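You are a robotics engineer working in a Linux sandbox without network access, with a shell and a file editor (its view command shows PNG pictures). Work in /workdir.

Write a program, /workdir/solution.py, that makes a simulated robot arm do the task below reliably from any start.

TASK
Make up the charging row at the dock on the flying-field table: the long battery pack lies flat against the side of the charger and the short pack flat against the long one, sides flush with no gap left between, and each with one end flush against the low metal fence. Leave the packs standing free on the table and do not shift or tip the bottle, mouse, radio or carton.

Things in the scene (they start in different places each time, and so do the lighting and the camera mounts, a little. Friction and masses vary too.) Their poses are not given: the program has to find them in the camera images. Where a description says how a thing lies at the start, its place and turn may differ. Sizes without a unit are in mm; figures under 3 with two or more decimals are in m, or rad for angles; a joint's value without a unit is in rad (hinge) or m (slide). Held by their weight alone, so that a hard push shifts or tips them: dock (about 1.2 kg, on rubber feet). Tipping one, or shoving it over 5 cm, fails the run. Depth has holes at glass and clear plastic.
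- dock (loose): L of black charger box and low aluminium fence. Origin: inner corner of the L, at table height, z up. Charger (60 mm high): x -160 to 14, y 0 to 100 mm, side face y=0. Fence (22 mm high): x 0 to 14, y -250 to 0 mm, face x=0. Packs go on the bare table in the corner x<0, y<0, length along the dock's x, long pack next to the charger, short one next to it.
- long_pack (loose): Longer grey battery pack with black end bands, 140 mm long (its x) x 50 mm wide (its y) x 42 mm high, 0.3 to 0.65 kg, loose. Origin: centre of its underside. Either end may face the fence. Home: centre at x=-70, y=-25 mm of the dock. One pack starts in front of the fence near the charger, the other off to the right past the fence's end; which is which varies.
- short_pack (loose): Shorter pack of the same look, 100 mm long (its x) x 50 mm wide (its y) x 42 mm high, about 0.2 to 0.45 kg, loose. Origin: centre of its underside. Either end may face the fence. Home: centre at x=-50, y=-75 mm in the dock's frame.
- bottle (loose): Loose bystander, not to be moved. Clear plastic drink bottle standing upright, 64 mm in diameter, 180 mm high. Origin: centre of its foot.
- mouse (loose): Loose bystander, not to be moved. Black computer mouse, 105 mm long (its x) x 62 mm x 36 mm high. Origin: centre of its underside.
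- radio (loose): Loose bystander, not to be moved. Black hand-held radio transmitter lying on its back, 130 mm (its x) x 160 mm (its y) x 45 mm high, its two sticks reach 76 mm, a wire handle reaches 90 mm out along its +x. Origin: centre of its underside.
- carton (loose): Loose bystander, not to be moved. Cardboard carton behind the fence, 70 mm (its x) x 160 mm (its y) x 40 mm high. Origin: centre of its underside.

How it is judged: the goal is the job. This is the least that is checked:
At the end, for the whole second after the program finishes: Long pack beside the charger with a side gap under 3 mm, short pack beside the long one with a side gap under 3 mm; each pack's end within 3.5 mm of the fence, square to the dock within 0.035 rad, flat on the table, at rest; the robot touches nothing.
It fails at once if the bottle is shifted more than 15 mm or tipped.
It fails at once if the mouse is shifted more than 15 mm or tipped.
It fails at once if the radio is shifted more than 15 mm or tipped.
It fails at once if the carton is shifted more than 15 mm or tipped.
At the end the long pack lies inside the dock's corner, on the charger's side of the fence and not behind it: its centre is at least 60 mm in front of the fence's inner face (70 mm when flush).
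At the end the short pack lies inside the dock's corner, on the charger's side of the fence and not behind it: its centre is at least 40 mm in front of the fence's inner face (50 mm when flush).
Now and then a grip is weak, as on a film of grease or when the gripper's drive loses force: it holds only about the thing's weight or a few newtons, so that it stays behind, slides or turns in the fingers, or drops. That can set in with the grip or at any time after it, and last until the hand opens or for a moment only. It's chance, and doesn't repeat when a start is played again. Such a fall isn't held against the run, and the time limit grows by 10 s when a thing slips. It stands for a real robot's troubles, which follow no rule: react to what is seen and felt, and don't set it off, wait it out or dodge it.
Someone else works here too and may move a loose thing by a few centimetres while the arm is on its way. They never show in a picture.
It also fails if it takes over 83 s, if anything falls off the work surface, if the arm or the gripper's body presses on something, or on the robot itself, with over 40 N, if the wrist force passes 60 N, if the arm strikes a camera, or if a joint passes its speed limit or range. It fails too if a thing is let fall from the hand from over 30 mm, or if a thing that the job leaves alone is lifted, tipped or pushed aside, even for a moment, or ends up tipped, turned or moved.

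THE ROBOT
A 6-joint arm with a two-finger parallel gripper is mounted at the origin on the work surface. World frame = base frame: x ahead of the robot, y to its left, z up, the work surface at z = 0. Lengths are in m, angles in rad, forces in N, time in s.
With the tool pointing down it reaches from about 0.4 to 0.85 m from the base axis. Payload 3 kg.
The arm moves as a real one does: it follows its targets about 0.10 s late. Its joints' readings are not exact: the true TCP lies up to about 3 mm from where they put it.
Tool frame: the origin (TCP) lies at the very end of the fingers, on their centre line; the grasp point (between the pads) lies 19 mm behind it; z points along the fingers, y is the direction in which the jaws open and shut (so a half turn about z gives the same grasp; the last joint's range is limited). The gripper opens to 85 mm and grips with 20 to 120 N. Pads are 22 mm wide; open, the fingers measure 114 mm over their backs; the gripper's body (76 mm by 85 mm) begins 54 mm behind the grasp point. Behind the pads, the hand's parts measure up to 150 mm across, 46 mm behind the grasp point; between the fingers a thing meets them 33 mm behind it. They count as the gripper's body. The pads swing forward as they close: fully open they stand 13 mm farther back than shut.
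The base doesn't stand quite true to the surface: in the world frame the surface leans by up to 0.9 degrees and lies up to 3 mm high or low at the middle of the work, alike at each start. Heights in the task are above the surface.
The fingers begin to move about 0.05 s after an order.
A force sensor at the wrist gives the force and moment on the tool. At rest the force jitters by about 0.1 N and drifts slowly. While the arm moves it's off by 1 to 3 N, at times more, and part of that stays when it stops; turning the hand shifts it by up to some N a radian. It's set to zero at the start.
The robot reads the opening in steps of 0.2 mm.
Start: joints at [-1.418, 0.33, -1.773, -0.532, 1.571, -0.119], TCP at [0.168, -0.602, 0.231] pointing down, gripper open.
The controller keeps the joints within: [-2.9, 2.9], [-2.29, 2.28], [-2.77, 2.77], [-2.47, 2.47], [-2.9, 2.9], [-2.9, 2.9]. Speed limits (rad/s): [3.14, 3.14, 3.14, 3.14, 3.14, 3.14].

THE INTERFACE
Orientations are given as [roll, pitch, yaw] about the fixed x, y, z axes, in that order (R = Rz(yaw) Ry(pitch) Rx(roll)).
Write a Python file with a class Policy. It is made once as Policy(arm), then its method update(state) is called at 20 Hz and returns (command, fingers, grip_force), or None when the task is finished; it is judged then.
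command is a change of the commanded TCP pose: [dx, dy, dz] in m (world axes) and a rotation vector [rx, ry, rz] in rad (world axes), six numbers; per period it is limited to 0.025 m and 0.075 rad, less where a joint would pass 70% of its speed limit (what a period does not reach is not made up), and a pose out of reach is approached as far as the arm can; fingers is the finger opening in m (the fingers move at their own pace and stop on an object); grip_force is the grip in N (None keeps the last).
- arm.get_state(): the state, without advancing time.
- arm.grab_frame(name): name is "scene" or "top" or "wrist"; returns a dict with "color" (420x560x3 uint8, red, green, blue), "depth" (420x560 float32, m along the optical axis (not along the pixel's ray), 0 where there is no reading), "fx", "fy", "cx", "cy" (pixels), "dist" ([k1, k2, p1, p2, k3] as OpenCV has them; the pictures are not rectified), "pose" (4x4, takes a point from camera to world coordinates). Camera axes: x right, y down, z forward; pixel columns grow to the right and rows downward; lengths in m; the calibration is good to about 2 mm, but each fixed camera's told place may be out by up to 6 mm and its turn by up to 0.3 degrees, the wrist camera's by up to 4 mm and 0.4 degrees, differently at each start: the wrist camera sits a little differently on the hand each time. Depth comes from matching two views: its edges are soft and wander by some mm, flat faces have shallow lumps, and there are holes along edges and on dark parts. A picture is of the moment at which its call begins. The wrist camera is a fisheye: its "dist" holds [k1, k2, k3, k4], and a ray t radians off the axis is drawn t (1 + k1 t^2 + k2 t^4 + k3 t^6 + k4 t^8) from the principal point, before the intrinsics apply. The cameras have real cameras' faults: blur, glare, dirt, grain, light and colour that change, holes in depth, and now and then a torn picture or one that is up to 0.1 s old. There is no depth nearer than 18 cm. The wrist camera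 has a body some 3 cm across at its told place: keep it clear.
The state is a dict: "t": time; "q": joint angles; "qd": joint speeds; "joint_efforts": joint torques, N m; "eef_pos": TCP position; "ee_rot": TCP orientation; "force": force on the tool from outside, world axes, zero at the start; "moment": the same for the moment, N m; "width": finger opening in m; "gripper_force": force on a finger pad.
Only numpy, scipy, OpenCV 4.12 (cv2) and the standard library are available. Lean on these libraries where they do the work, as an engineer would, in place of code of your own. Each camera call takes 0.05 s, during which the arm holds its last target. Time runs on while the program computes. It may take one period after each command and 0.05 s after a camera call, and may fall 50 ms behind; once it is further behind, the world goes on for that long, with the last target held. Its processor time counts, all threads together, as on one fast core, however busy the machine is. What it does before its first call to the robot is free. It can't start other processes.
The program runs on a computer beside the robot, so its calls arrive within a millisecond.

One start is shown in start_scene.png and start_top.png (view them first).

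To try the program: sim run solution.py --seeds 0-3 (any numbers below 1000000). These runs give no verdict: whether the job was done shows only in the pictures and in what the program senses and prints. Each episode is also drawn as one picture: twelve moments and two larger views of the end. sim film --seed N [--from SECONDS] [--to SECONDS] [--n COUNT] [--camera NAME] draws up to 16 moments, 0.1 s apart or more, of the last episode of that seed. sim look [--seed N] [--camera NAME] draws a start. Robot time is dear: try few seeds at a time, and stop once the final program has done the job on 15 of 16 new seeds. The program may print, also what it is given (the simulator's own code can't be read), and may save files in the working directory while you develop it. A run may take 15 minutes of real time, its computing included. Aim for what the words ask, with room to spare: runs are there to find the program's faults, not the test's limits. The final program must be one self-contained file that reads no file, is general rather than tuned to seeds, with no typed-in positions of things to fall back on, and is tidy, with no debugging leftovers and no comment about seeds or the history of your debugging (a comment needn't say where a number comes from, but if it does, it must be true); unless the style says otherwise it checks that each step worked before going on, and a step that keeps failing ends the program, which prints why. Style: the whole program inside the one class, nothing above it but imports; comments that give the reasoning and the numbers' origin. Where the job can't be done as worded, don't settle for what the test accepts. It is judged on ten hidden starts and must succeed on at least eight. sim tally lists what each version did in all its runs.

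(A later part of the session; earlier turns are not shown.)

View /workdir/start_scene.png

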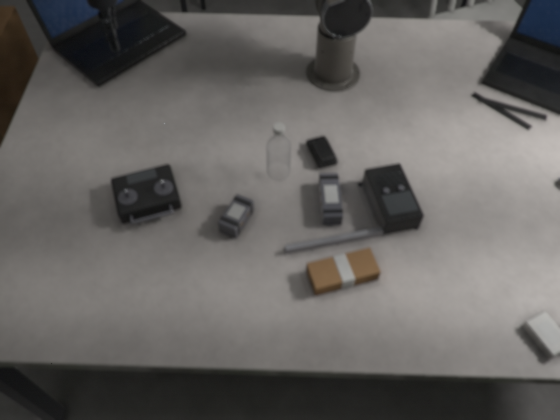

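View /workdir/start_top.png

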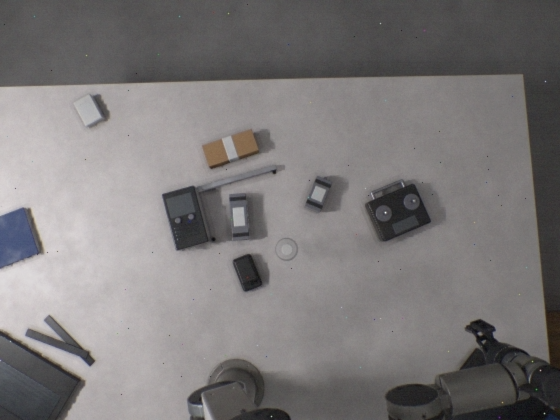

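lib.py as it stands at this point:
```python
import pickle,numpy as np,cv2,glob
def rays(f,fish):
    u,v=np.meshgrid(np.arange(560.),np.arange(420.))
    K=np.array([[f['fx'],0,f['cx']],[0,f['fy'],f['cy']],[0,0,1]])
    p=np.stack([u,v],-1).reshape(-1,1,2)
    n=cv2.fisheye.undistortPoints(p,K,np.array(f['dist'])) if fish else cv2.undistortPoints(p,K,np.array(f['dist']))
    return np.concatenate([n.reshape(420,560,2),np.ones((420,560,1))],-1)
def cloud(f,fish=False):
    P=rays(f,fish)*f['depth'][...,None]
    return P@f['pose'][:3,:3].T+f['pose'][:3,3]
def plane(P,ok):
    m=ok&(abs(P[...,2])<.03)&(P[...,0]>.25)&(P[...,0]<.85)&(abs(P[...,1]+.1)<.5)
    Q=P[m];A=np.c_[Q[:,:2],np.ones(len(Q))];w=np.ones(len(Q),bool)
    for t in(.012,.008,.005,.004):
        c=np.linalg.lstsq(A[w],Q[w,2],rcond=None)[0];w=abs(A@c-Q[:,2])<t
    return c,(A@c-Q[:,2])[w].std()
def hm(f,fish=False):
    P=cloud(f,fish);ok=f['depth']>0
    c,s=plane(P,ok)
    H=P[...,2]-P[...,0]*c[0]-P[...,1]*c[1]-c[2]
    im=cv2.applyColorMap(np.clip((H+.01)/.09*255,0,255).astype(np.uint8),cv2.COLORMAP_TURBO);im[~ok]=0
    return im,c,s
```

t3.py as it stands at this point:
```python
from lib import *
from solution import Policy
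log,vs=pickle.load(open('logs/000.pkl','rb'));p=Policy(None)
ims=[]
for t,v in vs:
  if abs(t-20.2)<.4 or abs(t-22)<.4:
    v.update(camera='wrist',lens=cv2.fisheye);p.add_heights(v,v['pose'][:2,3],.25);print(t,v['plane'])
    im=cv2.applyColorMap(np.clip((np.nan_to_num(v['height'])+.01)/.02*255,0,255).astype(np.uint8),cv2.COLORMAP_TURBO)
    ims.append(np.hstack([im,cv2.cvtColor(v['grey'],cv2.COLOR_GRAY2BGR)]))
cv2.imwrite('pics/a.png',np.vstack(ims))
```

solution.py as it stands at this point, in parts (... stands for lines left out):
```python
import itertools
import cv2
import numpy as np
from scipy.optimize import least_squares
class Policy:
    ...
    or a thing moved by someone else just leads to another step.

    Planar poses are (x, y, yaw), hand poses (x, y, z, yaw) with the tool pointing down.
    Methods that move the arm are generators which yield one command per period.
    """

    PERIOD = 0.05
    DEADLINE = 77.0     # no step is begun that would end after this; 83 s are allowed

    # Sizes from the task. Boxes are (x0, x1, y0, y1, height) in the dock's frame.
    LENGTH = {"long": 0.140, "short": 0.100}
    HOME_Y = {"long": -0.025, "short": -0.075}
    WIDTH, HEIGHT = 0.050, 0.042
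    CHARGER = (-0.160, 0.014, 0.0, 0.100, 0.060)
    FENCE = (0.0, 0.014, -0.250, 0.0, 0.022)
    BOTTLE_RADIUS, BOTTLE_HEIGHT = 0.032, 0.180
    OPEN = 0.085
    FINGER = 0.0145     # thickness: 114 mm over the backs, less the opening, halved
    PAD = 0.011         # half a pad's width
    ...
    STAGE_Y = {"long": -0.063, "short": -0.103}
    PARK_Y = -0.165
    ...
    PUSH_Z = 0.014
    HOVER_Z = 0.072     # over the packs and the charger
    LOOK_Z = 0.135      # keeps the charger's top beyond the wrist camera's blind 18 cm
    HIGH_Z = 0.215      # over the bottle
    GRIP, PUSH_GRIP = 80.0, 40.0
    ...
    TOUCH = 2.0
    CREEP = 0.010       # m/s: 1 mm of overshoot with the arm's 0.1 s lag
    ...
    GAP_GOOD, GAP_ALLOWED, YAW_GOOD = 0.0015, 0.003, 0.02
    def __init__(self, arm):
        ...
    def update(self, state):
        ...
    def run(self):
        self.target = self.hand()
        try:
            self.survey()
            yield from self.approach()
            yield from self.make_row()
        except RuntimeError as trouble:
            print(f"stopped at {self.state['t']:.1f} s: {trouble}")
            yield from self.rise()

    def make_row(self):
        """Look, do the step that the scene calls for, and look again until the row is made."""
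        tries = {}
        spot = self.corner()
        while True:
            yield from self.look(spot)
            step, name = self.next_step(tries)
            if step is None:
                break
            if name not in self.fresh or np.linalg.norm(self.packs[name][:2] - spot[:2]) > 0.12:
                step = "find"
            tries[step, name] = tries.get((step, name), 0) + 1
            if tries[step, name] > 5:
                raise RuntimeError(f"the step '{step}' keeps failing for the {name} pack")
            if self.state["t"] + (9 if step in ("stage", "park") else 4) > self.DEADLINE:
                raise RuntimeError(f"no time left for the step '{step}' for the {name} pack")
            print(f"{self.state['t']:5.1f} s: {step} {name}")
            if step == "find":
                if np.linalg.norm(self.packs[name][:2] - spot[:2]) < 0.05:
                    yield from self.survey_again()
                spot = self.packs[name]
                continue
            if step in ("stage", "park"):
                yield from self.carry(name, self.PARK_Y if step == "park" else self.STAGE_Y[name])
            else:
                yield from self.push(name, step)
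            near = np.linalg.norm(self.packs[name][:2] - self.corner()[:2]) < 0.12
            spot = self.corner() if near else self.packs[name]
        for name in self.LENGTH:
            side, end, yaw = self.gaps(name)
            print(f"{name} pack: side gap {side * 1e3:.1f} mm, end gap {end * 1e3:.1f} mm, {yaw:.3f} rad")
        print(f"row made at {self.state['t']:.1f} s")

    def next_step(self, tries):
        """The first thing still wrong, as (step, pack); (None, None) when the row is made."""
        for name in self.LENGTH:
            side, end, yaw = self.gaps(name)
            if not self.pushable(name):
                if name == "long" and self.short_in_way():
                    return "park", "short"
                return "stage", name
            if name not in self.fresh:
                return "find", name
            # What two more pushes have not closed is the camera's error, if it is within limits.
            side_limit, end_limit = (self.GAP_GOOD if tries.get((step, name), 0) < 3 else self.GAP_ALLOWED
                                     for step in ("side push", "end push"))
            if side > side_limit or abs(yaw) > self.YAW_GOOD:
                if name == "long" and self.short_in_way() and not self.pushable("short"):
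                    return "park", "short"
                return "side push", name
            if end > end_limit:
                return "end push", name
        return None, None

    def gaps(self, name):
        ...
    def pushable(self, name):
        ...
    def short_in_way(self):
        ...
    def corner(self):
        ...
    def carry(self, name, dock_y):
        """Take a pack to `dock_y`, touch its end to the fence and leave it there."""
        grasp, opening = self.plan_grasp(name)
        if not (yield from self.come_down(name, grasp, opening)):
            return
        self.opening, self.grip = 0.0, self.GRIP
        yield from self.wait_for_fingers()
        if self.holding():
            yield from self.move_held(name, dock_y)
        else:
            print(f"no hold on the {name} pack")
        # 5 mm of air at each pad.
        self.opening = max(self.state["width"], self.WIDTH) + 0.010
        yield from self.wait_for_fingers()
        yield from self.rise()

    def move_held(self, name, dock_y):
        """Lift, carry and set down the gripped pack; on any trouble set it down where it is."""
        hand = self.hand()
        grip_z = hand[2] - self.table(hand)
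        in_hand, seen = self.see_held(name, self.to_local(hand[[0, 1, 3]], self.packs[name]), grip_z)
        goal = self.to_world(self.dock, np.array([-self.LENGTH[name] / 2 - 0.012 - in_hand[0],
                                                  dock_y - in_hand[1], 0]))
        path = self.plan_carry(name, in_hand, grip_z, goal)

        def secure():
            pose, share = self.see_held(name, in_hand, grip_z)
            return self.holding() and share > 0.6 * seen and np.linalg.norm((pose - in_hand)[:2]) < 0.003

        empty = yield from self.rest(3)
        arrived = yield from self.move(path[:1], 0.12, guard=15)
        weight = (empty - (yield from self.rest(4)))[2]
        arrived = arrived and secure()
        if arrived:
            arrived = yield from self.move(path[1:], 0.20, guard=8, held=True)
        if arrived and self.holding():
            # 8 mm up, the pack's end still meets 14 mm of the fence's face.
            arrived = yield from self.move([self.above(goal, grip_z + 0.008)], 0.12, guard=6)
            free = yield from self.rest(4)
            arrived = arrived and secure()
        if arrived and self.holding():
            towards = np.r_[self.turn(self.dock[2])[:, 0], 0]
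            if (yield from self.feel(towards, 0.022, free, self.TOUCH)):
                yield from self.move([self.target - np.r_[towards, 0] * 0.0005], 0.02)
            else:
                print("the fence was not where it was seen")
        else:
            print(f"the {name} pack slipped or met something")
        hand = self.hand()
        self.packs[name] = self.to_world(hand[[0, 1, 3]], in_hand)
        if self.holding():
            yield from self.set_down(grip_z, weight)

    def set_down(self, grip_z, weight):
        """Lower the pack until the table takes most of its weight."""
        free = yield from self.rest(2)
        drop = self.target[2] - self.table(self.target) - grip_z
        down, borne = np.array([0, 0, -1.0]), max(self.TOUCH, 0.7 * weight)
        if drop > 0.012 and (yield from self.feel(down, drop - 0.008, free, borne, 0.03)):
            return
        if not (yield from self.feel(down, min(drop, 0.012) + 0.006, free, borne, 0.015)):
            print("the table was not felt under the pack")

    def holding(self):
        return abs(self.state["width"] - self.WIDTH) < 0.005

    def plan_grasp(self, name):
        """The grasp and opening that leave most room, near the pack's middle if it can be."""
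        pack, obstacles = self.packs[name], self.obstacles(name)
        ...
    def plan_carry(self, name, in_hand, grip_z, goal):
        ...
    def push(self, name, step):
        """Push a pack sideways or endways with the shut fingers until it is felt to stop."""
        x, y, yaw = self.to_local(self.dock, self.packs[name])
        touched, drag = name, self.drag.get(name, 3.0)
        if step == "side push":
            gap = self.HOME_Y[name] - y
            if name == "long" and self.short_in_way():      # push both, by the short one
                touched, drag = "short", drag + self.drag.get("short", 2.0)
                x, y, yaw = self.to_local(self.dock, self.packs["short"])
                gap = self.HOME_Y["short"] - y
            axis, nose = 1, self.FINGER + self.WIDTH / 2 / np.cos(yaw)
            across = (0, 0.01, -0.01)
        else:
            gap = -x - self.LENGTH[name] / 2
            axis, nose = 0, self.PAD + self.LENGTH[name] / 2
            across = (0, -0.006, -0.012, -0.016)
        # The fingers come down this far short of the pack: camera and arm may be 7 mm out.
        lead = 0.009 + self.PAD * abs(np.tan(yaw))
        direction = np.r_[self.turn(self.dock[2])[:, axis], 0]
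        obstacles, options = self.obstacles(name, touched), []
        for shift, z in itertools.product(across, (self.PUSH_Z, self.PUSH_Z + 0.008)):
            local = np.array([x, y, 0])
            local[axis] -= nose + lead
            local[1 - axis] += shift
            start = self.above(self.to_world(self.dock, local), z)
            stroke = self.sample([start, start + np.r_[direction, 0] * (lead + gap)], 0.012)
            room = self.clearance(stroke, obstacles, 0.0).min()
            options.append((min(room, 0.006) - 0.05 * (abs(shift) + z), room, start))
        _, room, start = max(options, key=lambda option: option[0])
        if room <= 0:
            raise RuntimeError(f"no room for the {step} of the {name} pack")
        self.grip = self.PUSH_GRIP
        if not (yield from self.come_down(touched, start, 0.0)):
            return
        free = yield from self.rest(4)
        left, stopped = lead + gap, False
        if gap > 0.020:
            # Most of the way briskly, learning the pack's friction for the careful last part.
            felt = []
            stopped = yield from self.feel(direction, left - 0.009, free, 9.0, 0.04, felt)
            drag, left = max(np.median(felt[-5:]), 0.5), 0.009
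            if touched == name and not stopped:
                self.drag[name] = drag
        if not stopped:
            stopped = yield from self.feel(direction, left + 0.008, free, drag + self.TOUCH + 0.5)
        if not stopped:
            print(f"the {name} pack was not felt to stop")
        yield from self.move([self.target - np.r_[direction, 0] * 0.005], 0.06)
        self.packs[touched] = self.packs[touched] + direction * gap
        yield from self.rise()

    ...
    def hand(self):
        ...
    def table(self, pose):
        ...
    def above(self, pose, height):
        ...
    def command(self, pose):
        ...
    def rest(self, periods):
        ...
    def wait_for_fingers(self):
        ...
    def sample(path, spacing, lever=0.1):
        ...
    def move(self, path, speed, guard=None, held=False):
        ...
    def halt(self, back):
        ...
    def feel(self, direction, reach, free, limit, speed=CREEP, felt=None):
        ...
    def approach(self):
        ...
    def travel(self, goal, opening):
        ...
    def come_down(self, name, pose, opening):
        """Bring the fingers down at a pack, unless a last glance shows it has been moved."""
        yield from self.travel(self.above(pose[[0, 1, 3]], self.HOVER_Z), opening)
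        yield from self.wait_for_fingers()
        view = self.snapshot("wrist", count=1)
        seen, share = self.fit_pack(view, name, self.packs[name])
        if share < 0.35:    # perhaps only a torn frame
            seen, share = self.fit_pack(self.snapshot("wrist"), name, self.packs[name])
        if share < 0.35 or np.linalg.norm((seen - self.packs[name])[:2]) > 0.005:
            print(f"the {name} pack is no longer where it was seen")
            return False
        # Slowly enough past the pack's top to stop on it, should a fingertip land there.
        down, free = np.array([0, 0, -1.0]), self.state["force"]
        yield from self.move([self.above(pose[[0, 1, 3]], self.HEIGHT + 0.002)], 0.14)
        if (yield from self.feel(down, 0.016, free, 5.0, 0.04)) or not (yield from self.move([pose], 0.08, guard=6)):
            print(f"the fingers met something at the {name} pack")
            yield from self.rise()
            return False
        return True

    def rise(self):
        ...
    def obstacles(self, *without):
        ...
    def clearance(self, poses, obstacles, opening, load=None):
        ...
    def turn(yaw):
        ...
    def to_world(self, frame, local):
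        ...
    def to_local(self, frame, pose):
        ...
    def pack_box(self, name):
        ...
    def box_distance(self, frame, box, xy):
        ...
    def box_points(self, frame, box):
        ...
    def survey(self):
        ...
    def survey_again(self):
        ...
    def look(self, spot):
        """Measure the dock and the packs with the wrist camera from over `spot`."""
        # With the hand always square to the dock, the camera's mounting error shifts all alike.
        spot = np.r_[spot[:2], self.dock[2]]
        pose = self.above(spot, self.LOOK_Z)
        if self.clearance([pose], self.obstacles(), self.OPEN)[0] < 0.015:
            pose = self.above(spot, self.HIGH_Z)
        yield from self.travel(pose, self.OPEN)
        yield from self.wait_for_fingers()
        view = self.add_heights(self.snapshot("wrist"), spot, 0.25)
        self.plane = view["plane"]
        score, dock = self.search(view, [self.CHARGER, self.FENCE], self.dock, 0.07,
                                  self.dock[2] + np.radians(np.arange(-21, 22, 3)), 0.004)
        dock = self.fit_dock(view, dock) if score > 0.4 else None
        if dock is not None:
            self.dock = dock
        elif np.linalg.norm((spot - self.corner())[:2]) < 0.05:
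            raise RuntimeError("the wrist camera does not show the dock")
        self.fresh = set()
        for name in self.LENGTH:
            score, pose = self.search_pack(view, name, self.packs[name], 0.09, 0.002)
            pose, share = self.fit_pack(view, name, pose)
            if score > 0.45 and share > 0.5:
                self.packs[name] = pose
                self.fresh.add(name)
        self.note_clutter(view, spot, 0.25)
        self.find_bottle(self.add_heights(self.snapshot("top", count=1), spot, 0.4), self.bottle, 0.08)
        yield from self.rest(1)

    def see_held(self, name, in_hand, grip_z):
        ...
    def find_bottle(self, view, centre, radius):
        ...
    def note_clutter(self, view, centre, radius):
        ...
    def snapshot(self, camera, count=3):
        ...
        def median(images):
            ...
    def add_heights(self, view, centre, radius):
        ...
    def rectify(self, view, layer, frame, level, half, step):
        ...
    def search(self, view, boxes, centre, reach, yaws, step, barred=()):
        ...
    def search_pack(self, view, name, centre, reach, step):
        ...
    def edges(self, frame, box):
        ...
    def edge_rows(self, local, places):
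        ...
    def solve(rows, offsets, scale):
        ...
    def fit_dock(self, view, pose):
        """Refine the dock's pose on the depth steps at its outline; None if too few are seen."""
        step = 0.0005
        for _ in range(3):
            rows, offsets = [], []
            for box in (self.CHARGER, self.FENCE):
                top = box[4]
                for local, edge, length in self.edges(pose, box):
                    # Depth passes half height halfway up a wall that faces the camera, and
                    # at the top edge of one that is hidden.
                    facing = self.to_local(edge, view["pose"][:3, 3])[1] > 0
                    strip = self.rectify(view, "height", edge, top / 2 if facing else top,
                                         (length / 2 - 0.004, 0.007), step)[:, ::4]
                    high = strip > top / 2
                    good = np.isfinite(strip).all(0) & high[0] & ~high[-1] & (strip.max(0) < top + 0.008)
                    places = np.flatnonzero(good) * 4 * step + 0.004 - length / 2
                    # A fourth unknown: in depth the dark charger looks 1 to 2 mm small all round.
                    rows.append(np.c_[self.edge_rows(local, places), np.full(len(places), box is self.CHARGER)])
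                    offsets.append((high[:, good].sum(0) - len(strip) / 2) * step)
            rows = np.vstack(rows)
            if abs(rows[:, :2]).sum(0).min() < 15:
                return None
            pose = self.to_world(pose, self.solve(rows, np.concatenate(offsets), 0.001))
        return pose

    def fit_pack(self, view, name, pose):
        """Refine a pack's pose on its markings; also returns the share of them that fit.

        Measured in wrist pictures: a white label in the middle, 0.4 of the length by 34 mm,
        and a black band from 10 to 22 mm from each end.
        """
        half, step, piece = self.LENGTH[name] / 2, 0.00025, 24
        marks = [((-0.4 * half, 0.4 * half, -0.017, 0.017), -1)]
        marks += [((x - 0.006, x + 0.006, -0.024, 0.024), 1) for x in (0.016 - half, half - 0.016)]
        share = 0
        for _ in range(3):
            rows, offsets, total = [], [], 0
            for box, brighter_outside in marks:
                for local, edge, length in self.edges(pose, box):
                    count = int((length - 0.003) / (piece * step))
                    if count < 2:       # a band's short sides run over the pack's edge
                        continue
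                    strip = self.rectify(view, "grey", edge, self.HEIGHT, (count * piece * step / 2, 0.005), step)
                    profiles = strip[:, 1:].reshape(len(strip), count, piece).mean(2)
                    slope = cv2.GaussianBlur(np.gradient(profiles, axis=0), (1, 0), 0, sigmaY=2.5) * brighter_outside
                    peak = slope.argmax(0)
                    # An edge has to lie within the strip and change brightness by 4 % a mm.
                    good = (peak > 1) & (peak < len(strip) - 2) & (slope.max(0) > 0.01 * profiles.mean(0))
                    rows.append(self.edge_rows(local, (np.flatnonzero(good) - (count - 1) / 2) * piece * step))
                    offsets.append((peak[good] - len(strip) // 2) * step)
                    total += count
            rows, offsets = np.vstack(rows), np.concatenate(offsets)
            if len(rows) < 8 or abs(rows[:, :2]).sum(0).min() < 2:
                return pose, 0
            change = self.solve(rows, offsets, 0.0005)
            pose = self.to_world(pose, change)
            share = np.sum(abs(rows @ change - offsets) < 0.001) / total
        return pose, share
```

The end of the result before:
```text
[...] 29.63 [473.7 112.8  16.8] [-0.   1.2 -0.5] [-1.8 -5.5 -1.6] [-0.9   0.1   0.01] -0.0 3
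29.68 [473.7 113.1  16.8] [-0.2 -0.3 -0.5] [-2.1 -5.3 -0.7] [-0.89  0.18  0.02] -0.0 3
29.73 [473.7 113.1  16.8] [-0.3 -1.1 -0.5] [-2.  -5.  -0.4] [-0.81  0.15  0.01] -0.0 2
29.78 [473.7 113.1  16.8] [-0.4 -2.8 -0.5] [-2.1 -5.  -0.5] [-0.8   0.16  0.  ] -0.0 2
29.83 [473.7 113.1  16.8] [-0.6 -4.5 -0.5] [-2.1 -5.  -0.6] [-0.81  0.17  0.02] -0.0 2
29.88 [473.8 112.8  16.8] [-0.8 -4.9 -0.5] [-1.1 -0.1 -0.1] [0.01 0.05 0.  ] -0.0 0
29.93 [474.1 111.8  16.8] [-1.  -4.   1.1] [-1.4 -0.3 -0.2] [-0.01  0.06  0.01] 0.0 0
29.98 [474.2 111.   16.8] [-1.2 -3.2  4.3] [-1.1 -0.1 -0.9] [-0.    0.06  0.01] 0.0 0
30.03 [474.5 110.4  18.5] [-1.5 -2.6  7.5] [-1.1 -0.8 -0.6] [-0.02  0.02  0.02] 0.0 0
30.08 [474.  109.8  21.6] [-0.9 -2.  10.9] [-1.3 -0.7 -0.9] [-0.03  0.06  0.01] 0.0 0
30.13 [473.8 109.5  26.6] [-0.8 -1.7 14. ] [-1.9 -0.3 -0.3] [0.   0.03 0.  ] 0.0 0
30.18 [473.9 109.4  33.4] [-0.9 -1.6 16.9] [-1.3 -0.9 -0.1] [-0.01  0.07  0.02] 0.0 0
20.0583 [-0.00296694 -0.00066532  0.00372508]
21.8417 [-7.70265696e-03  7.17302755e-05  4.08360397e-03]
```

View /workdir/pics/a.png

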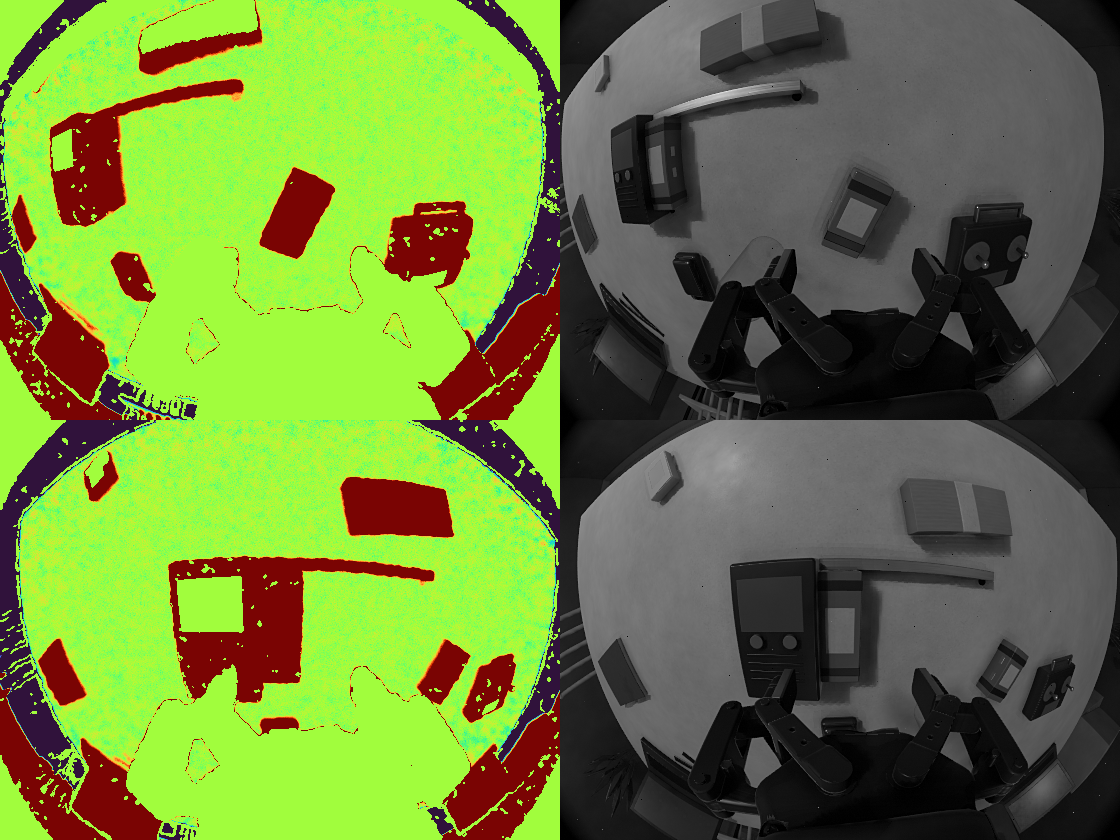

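```bash
cd /workdir; cat > t3.py <<'E'
from lib import *
from solution import Policy
p=Policy(None);ims=[]
for n,i in((0,-1),(1,0),(1,-1)):
    log,vs=pickle.load(open('logs/%03d.pkl'%n,'rb'));t,v=vs[i]
    v.update(camera='wrist',lens=cv2.fisheye,grey=v['grey'].astype(np.float32));p.rays={};p.add_heights(v,v['pose'][:2,3],.25)
    dk=p.fit_dock(v,p.search(v,[p.CHARGER,p.FENCE],v['dock'],.07,v['dock'][2]+np.radians(np.arange(-21,22,3)),.004)[1])
    g=p.rectify(v,'grey',p.to_world(dk,np.array([-.07,.05,0])),.060,(.1,.07),.00025)
    pr=g[:,480:640].mean(1);d=np.gradient(pr);print('y',[(round((k-280)*.25+50,2),round(float(d[k]),1)) for k in range(3,557) if abs(d[k])==abs(d[k-3:k+4]).max() and abs(d[k])>.6])
    pr=g[200:360].mean(0);d=np.gradient(pr);print('x',[(round((k-400)*.25-70,2),round(float(d[k]),1)) for k in range(3,797) if abs(d[k])==abs(d[k-3:k+4]).max() and abs(d[k])>.9])
    g=cv2.cvtColor((g/g.max()*255).astype(np.uint8),cv2.COLOR_GRAY2BGR);cv2.rectangle(g,(40,80),(736,480),(0,0,255),1);ims.append(g)
cv2.imwrite('pics/a.png',np.vstack(ims))
E
python3 t3.py
```

View /workdir/pics/a.png

```text
y [(-11.0, -4.1), (-7.75, -1.9), (-4.0, -0.7), (-0.5, 2.6), (1.25, -3.1), (3.5, 2.5), (16.0, 3.9), (91.25, -4.0), (98.75, 12.2)]
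x [(-154.5, 3.4), (-152.75, -2.0), (-134.5, 1.1), (-127.25, 1.8), (-125.75, -1.9), (-116.5, 3.0), (-115.0, -3.0), (-105.5, 4.5), (-104.0, -4.4), (-94.25, 5.7), (-93.0, -5.4), (-86.5, 1.2), (-84.75, 1.0), (-66.5, 3.1), (-5.25, -4.1), (10.0, 5.4), (11.25, -7.2), (13.25, 13.7)]
y [(-16.5, -2.3), (-13.0, 2.9), (0.25, -8.4), (3.0, 7.1), (5.0, 4.7), (16.5, 5.3), (91.75, -2.9), (93.5, 0.6), (96.5, -1.0), (98.75, 11.2)]
x [(-158.0, -20.6), (-155.5, 1.6), (-132.0, -1.0), (-130.0, 5.5), (-127.25, -9.9), (-125.75, 5.7), (-119.0, 9.9), (-116.5, -12.4), (-115.0, 6.2), (-111.25, 0.9), (-107.75, 6.2), (-106.0, -10.3), (-104.0, 2.9), (-100.5, 0.9), (-96.75, 10.8), (-94.25, -20.0), (-93.0, 12.4), (-85.75, 1.8), (-81.25, -1.2), (-71.5, -1.8), (-70.25, -2.3), (-68.5, 4.0), (-65.25, 3.8), (-5.5, -5.1), (10.0, -7.1), (13.0, 22.3), (18.75, 2.4)]
y [(-15.0, -1.0), (-11.75, -3.3), (-7.5, -1.3), (-5.25, -0.9), (-1.25, 1.0), (0.25, -1.7), (2.75, 7.1), (4.75, 4.7), (16.25, 5.5), (88.75, -0.8), (91.75, -3.3), (96.25, -1.1), (98.5, 13.4)]
x [(-160.5, 1.1), (-158.0, -21.2), (-155.75, 2.4), (-131.75, -1.7), (-130.25, 7.0), (-127.5, -11.9), (-125.75, 6.8), (-120.75, -2.1), (-119.0, 11.6), (-116.5, -13.3), (-115.0, 9.0), (-111.0, 1.1), (-107.5, 7.2), (-105.75, -9.4), (-103.75, 3.4), (-97.0, 12.5), (-94.75, -10.5), (-92.5, 3.8), (-85.5, 1.4), (-82.25, -1.5), (-74.25, -1.1), (-71.75, -1.4), (-70.25, -2.2), (-68.0, 4.2), (-65.5, 3.9), (-5.25, -5.9), (10.0, -6.1), (12.75, 25.6), (17.5, 1.0)]
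```

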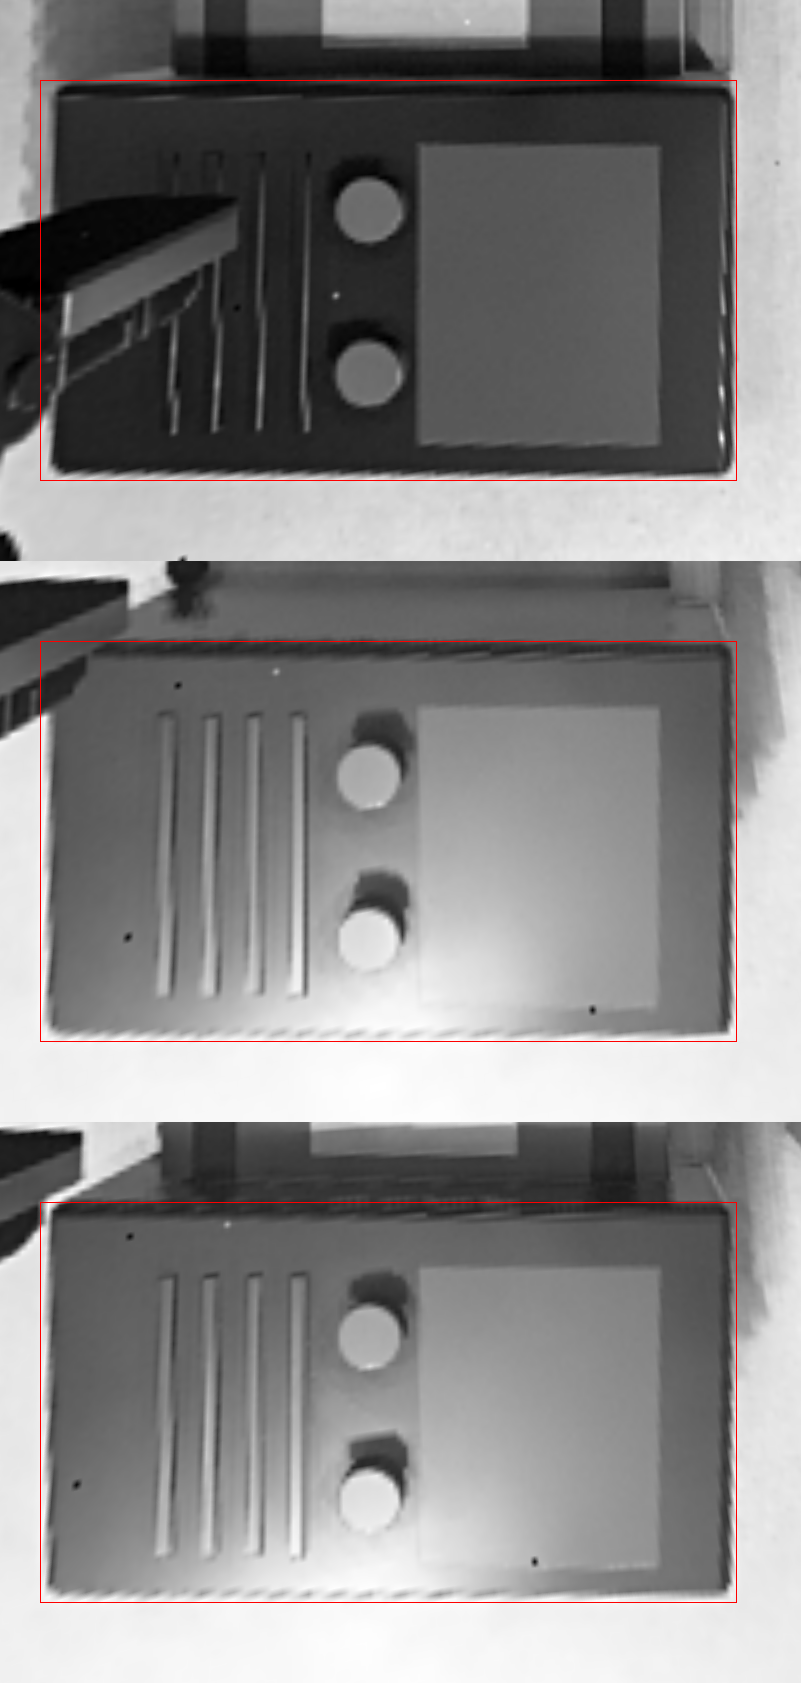

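```bash
cd /workdir; cat > ed.py <<'E'
import re
s=open('solution.py').read()
def rep(a,b):
    global s
    assert s.count(a)==1,(s.count(a),a)
    s=s.replace(a,b)
def between(a,b,new):
    global s
    i=s.index(a);j=s.index(b,i);s=s[:i]+new+s[j:]
E
cat > e1.py <<'E'
exec(open('ed.py').read())
between('''        step = 0.0005
        for _ in range(3):''','''    def fit_pack(''','''        step = 0.0005
        for _ in range(3):
            rows, offsets = [], []
            # Wrist pictures show the charger's top edges rounded by about 4 mm.
            for box, rounding in ((self.CHARGER, 0.004), (self.FENCE, 0)):
                top = box[4]
                for local, edge, length in self.edges(pose, box):
                    # Depth passes half height halfway up a wall that faces the camera, and at
                    # the top edge of a hidden one; seen aslant, a rounded edge lies further in.
                    camera = view["pose"][:3, 3]
                    slant = np.arctan2(max(-self.to_local(edge, camera)[1], 0), camera[2] - top)
                    inset = rounding * (1 + np.tan(slant) - 1 / np.cos(slant))
                    strip = self.rectify(view, "height", edge, top if slant > 0 else top / 2,
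                                         (length / 2 - 0.004, 0.007), step)[:, ::4]
                    high = strip > top / 2
                    good = np.isfinite(strip).all(0) & high[0] & ~high[-1] & (strip.max(0) < top + 0.008)
                    rows.append(self.edge_rows(local, np.flatnonzero(good) * 4 * step + 0.004 - length / 2))
                    offsets.append((high[:, good].sum(0) - len(strip) / 2) * step + inset)
            rows = np.vstack(rows)
            if abs(rows[:, :2]).sum(0).min() < 15:
                return None
            pose = self.to_world(pose, self.solve(rows, np.concatenate(offsets), 0.001))
        return pose

''')
rep('''        """Refine a pack's pose on its markings; also returns the share of them that fit.

''','''        """Refine a pack's pose on its markings; also returns the share of them that fit."""
        # The pack's own side, 8 mm from the label's, can pass for it: start from either side too.
        fits = [self.fit_marks(view, name, self.to_world(pose, np.array([0, aside, 0])))
                for aside in (0, -0.004, 0.004)]
        return max(fits, key=lambda fit: fit[1])

    def fit_marks(self, view, name, pose):
        """Pull a pose onto the nearest edges of a pack's markings.

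''')
rep("(count * piece * step / 2, 0.005), step)","(count * piece * step / 2, 0.004), step)")
between('''        tries = {}
''','''        for name in self.LENGTH:
            side, end, yaw = self.gaps(name)
            print''','''        tries = {}
        while True:
            yield from self.look(self.corner())
            step, name = self.next_step(tries)
            if step is None:
                break
            tries[step, name] = tries.get((step, name), 0) + 1
            if tries[step, name] > 5:
                raise RuntimeError(f"the step '{step}' keeps failing for the {name} pack")
            if self.state["t"] + (11 if step in ("stage", "park") else 5) > self.DEADLINE:
                raise RuntimeError(f"no time left for the step '{step}' for the {name} pack")
            print(f"{self.state['t']:5.1f} s: {step} {name}")
            if name not in self.fresh:
                yield from self.look(self.packs[name])
            if name not in self.fresh:
                print(f"the {name} pack is not where it was expected")
                yield from self.survey_again()
            elif step in ("stage", "park"):
                yield from self.carry(name, self.PARK_Y if step == "park" else self.STAGE_Y[name])
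            elif step != "find":
                yield from self.push(name, step)
''')
rep("DEADLINE = 77.0     # no step is begun that would end after this; 83 s are allowed","DEADLINE = 81.0     # no step is begun that would end after this; 83 s are allowed")
between('''        if dock is not None:
            self.dock = dock''','''        self.note_clutter(view, spot''','''        # A far, slanting view is some mm less exact: it only counts if the thing has moved.
        at_corner = np.linalg.norm((spot - self.corner())[:2]) < 0.05
        if dock is None and at_corner:
            raise RuntimeError("the wrist camera does not show the dock")
        if dock is not None and (at_corner or np.linalg.norm((dock - self.dock)[:2]) > 0.008):
            self.dock = dock
        self.fresh = set()
        for name in self.LENGTH:
            score, pose = self.search_pack(view, name, self.packs[name], 0.09, 0.002)
            pose, share = self.fit_pack(view, name, pose)
            if score < 0.45 or share < 0.5:
                continue
            if np.linalg.norm((pose - spot)[:2]) < 0.13:
                self.fresh.add(name)
            if name in self.fresh or np.linalg.norm((pose - self.packs[name])[:2]) > 0.008:
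                self.packs[name] = pose
''')
rep('''        empty = yield from self.rest(3)
        arrived = yield from self.move(path[:1], 0.12, guard=15)
        weight = (empty - (yield from self.rest(4)))[2]
''','''        arrived = yield from self.move(path[:1], 0.12, guard=15)
        yield from self.rest(4)
''')
between("            yield from self.set_down(grip_z, weight)","    def holding",'''            yield from self.set_down(grip_z)

    def set_down(self, grip_z):
        """Lower the pack until it is felt to meet the table."""
        free = yield from self.rest(2)
        drop = self.target[2] - self.table(self.target) - grip_z
        down = np.array([0, 0, -1.0])
        if drop > 0.012 and (yield from self.feel(down, drop - 0.008, free, self.TOUCH, 0.025)):
            return
        if not (yield from self.feel(down, min(drop, 0.012) + 0.008, free, self.TOUCH, 0.012)):
            print("the table was not felt under the pack")

''')
between("        # Slowly enough past the pack's top",'''            print(f"the fingers met''','''        # Slowly past the pack's top, to stop on it should a fingertip land there. The tips
        # stand back from the TCP as the hand opens, by 13 mm at most.
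        level = self.HEIGHT - 0.013 * (opening / self.OPEN) ** 2
        down, free = np.array([0, 0, -1.0]), self.state["force"]
        yield from self.move([self.above(pose[[0, 1, 3]], level + 0.005)], 0.12)
        landed = yield from self.feel(down, 0.012, free, 5.0, 0.025)
        if landed or not (yield from self.move([pose], 0.06, guard=6)):
''')
rep('''            yield from self.rise()
            return False
        return True
''','''            yield from self.rise()
            return False
        yield from self.rest(2)
        return True
''')
rep('''        free = yield from self.rest(4)
        left, stopped = lead + gap, False
''','''        free = yield from self.rest(2)
        left, stopped = lead + gap, False
        if step == "side push" and gap > 0.020:
            # Leaning 0.04 rad towards the fence keeps the pack's end from wandering off it.
            direction = np.r_[self.turn(self.dock[2] - 0.04)[:, 1], 0]
''')
rep("np.r_[direction, 0] * 0.005], 0.06)\n","np.r_[direction, 0] * 0.007], 0.07)\n        yield from self.rest(1)\n")
open('solution.py','w').write(s)
E
python3 e1.py; python3 - <<'E'
s=open('/workdir/mkdev.py').read()
i=s.index("    def set_down");j=s.index("'''\nopen")
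open('/workdir/mkdev.py','w').write(s[:i]+s[j:])
E
cat > t3.py <<'E'
from lib import *
from solution import Policy
import sys
p=Policy(None)
for n in map(int,sys.argv[1:]):
  log,vs=pickle.load(open('logs/%03d.pkl'%n,'rb'));p.rays={}
  for t,v in vs:
    if v['pose'][2,3]<.26:continue
    v.update(camera='wrist',lens=cv2.fisheye,grey=v['grey'].astype(np.float32));p.add_heights(v,v['pose'][:2,3],.25)
    dk=p.dock=p.fit_dock(v,p.search(v,[p.CHARGER,p.FENCE],v['dock'],.07,v['dock'][2]+np.radians(np.arange(-21,22,3)),.004)[1])
    if dk is None: continue
    p.packs=v['packs'];print(round(t,1),(dk*1e3).round(1),end=' ')
    for k in p.packs:
        s,q=p.search_pack(v,k,p.packs[k],.09,.002);q,sh=p.fit_pack(v,k,q);p.packs[k]=q;print(round(s,2),round(sh,2),(p.to_local(dk,q)*1e3).round(1),end=' ')
    print()
E
python3 t3.py 0 1
```

```text
3.5 [651.9 163.5   6.1] 0.93 1.0 [-116.   -97.9 -407.1] 0.84 1.0 [-150.  -313.1 -420.5] 
12.1 [652.2 163.3   7.1] 0.9 1.0 [-69.7 -62.3  -2.2] 0.82 1.0 [-150.5 -312.9 -425.4] 
18.4 [652.2 164.2   7.4] 0.85 0.85 [-71.1 -24.5   2.7] 0.82 1.0 [-150.5 -313.7 -425.9] 
20.1 [650.  162.    7.7] 0.57 0.67 [-71.2 -30.7  -5.9] 0.93 1.0 [-150.8 -312.7 -422. ] 
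21.8 [652.9 163.9   7. ] 0.9 0.85 [-70.8 -24.1   3.2] 0.77 1.0 [-150.4 -313.3 -422.6] 
23.6 [650.2 163.1   5.1] 0.57 0.67 [-71.5 -32.1   3.2] 0.93 1.0 [-150.3 -314.2 -420.9] 
25.4 [652.8 164.1   7.5] 0.89 0.85 [-70.8 -24.2   4. ] 0.78 1.0 [-150.5 -313.4 -420.6] 
29.0 [652.9 164.2   8.1] 0.88 0.85 [-70.9 -24.3   4.4] 0.78 1.0 [-150.7 -313.4 -422.6] 
30.8 [650.  163.2   6.3] 0.56 0.67 [-71.2 -31.9   4.5] 0.92 1.0 [-150.3 -314.1 -421.6] 
32.6 [652.9 164.1   7.4] 0.89 0.85 [-71.  -24.3   5.7] 0.81 0.82 [-146.3 -304.1 -420.8] 
37.5 [653.1 164.    6.9] 0.86 0.87 [-69.7 -24.4   9.6] 0.81 1.0 [-150.9 -313.5 -425.4] 
39.1 [650.9 162.8   5.1] 0.57 0.65 [-70.2 -31.5   1.4] 0.92 1.0 [-150.8 -313.8 -420.5] 
40.9 [653.4 164.2   8.1] 0.9 0.85 [-69.6 -24.2   0.2] 0.78 0.84 [-146.9 -304.1 -419.8] 
3.5 [549.5 168.8 -95.2] 0.94 1.0 [-119.1 -317.7  208. ] 0.94 1.0 [-103.   -82.3 -794.9] 
12.7 [550.  169.2 -92.9] 0.92 0.96 [-120.1 -317.5  206.2] 0.96 1.0 [ -49.9 -164.2   -0. ] 
14.3 [547.9 168.8 -98. ] 0.93 1.0 [-119.  -318.5  212. ] 0.95 1.0 [ -49.7 -164.4    5.1] 
25.0 [549.8 169.  -94. ] 0.93 1.0 [-70.6 -62.7  -7.7] 0.95 1.0 [ -49.9 -164.1   -1. ] 
31.2 [550.3 169.6 -92.9] 0.93 1.0 [-72.7 -25.    1.2] 0.95 1.0 [ -50.3 -164.8   -4.1] 
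36.9 [551.  169.5 -92.9] 0.92 1.0 [-69.9 -24.9   2.3] 0.95 1.0 [ -50.5 -164.6    2.2] 
44.7 [550.7 170.3 -92.7] 0.7 1.0 [-70.1 -24.8  -0.1] 0.93 1.0 [-51.5 -74.7  -0.6] 
50.1 [551.4 170.  -91.5] 0.7 1.0 [-70.2 -24.9   4.7] 0.94 1.0 [-50.  -74.7   0.3]
```

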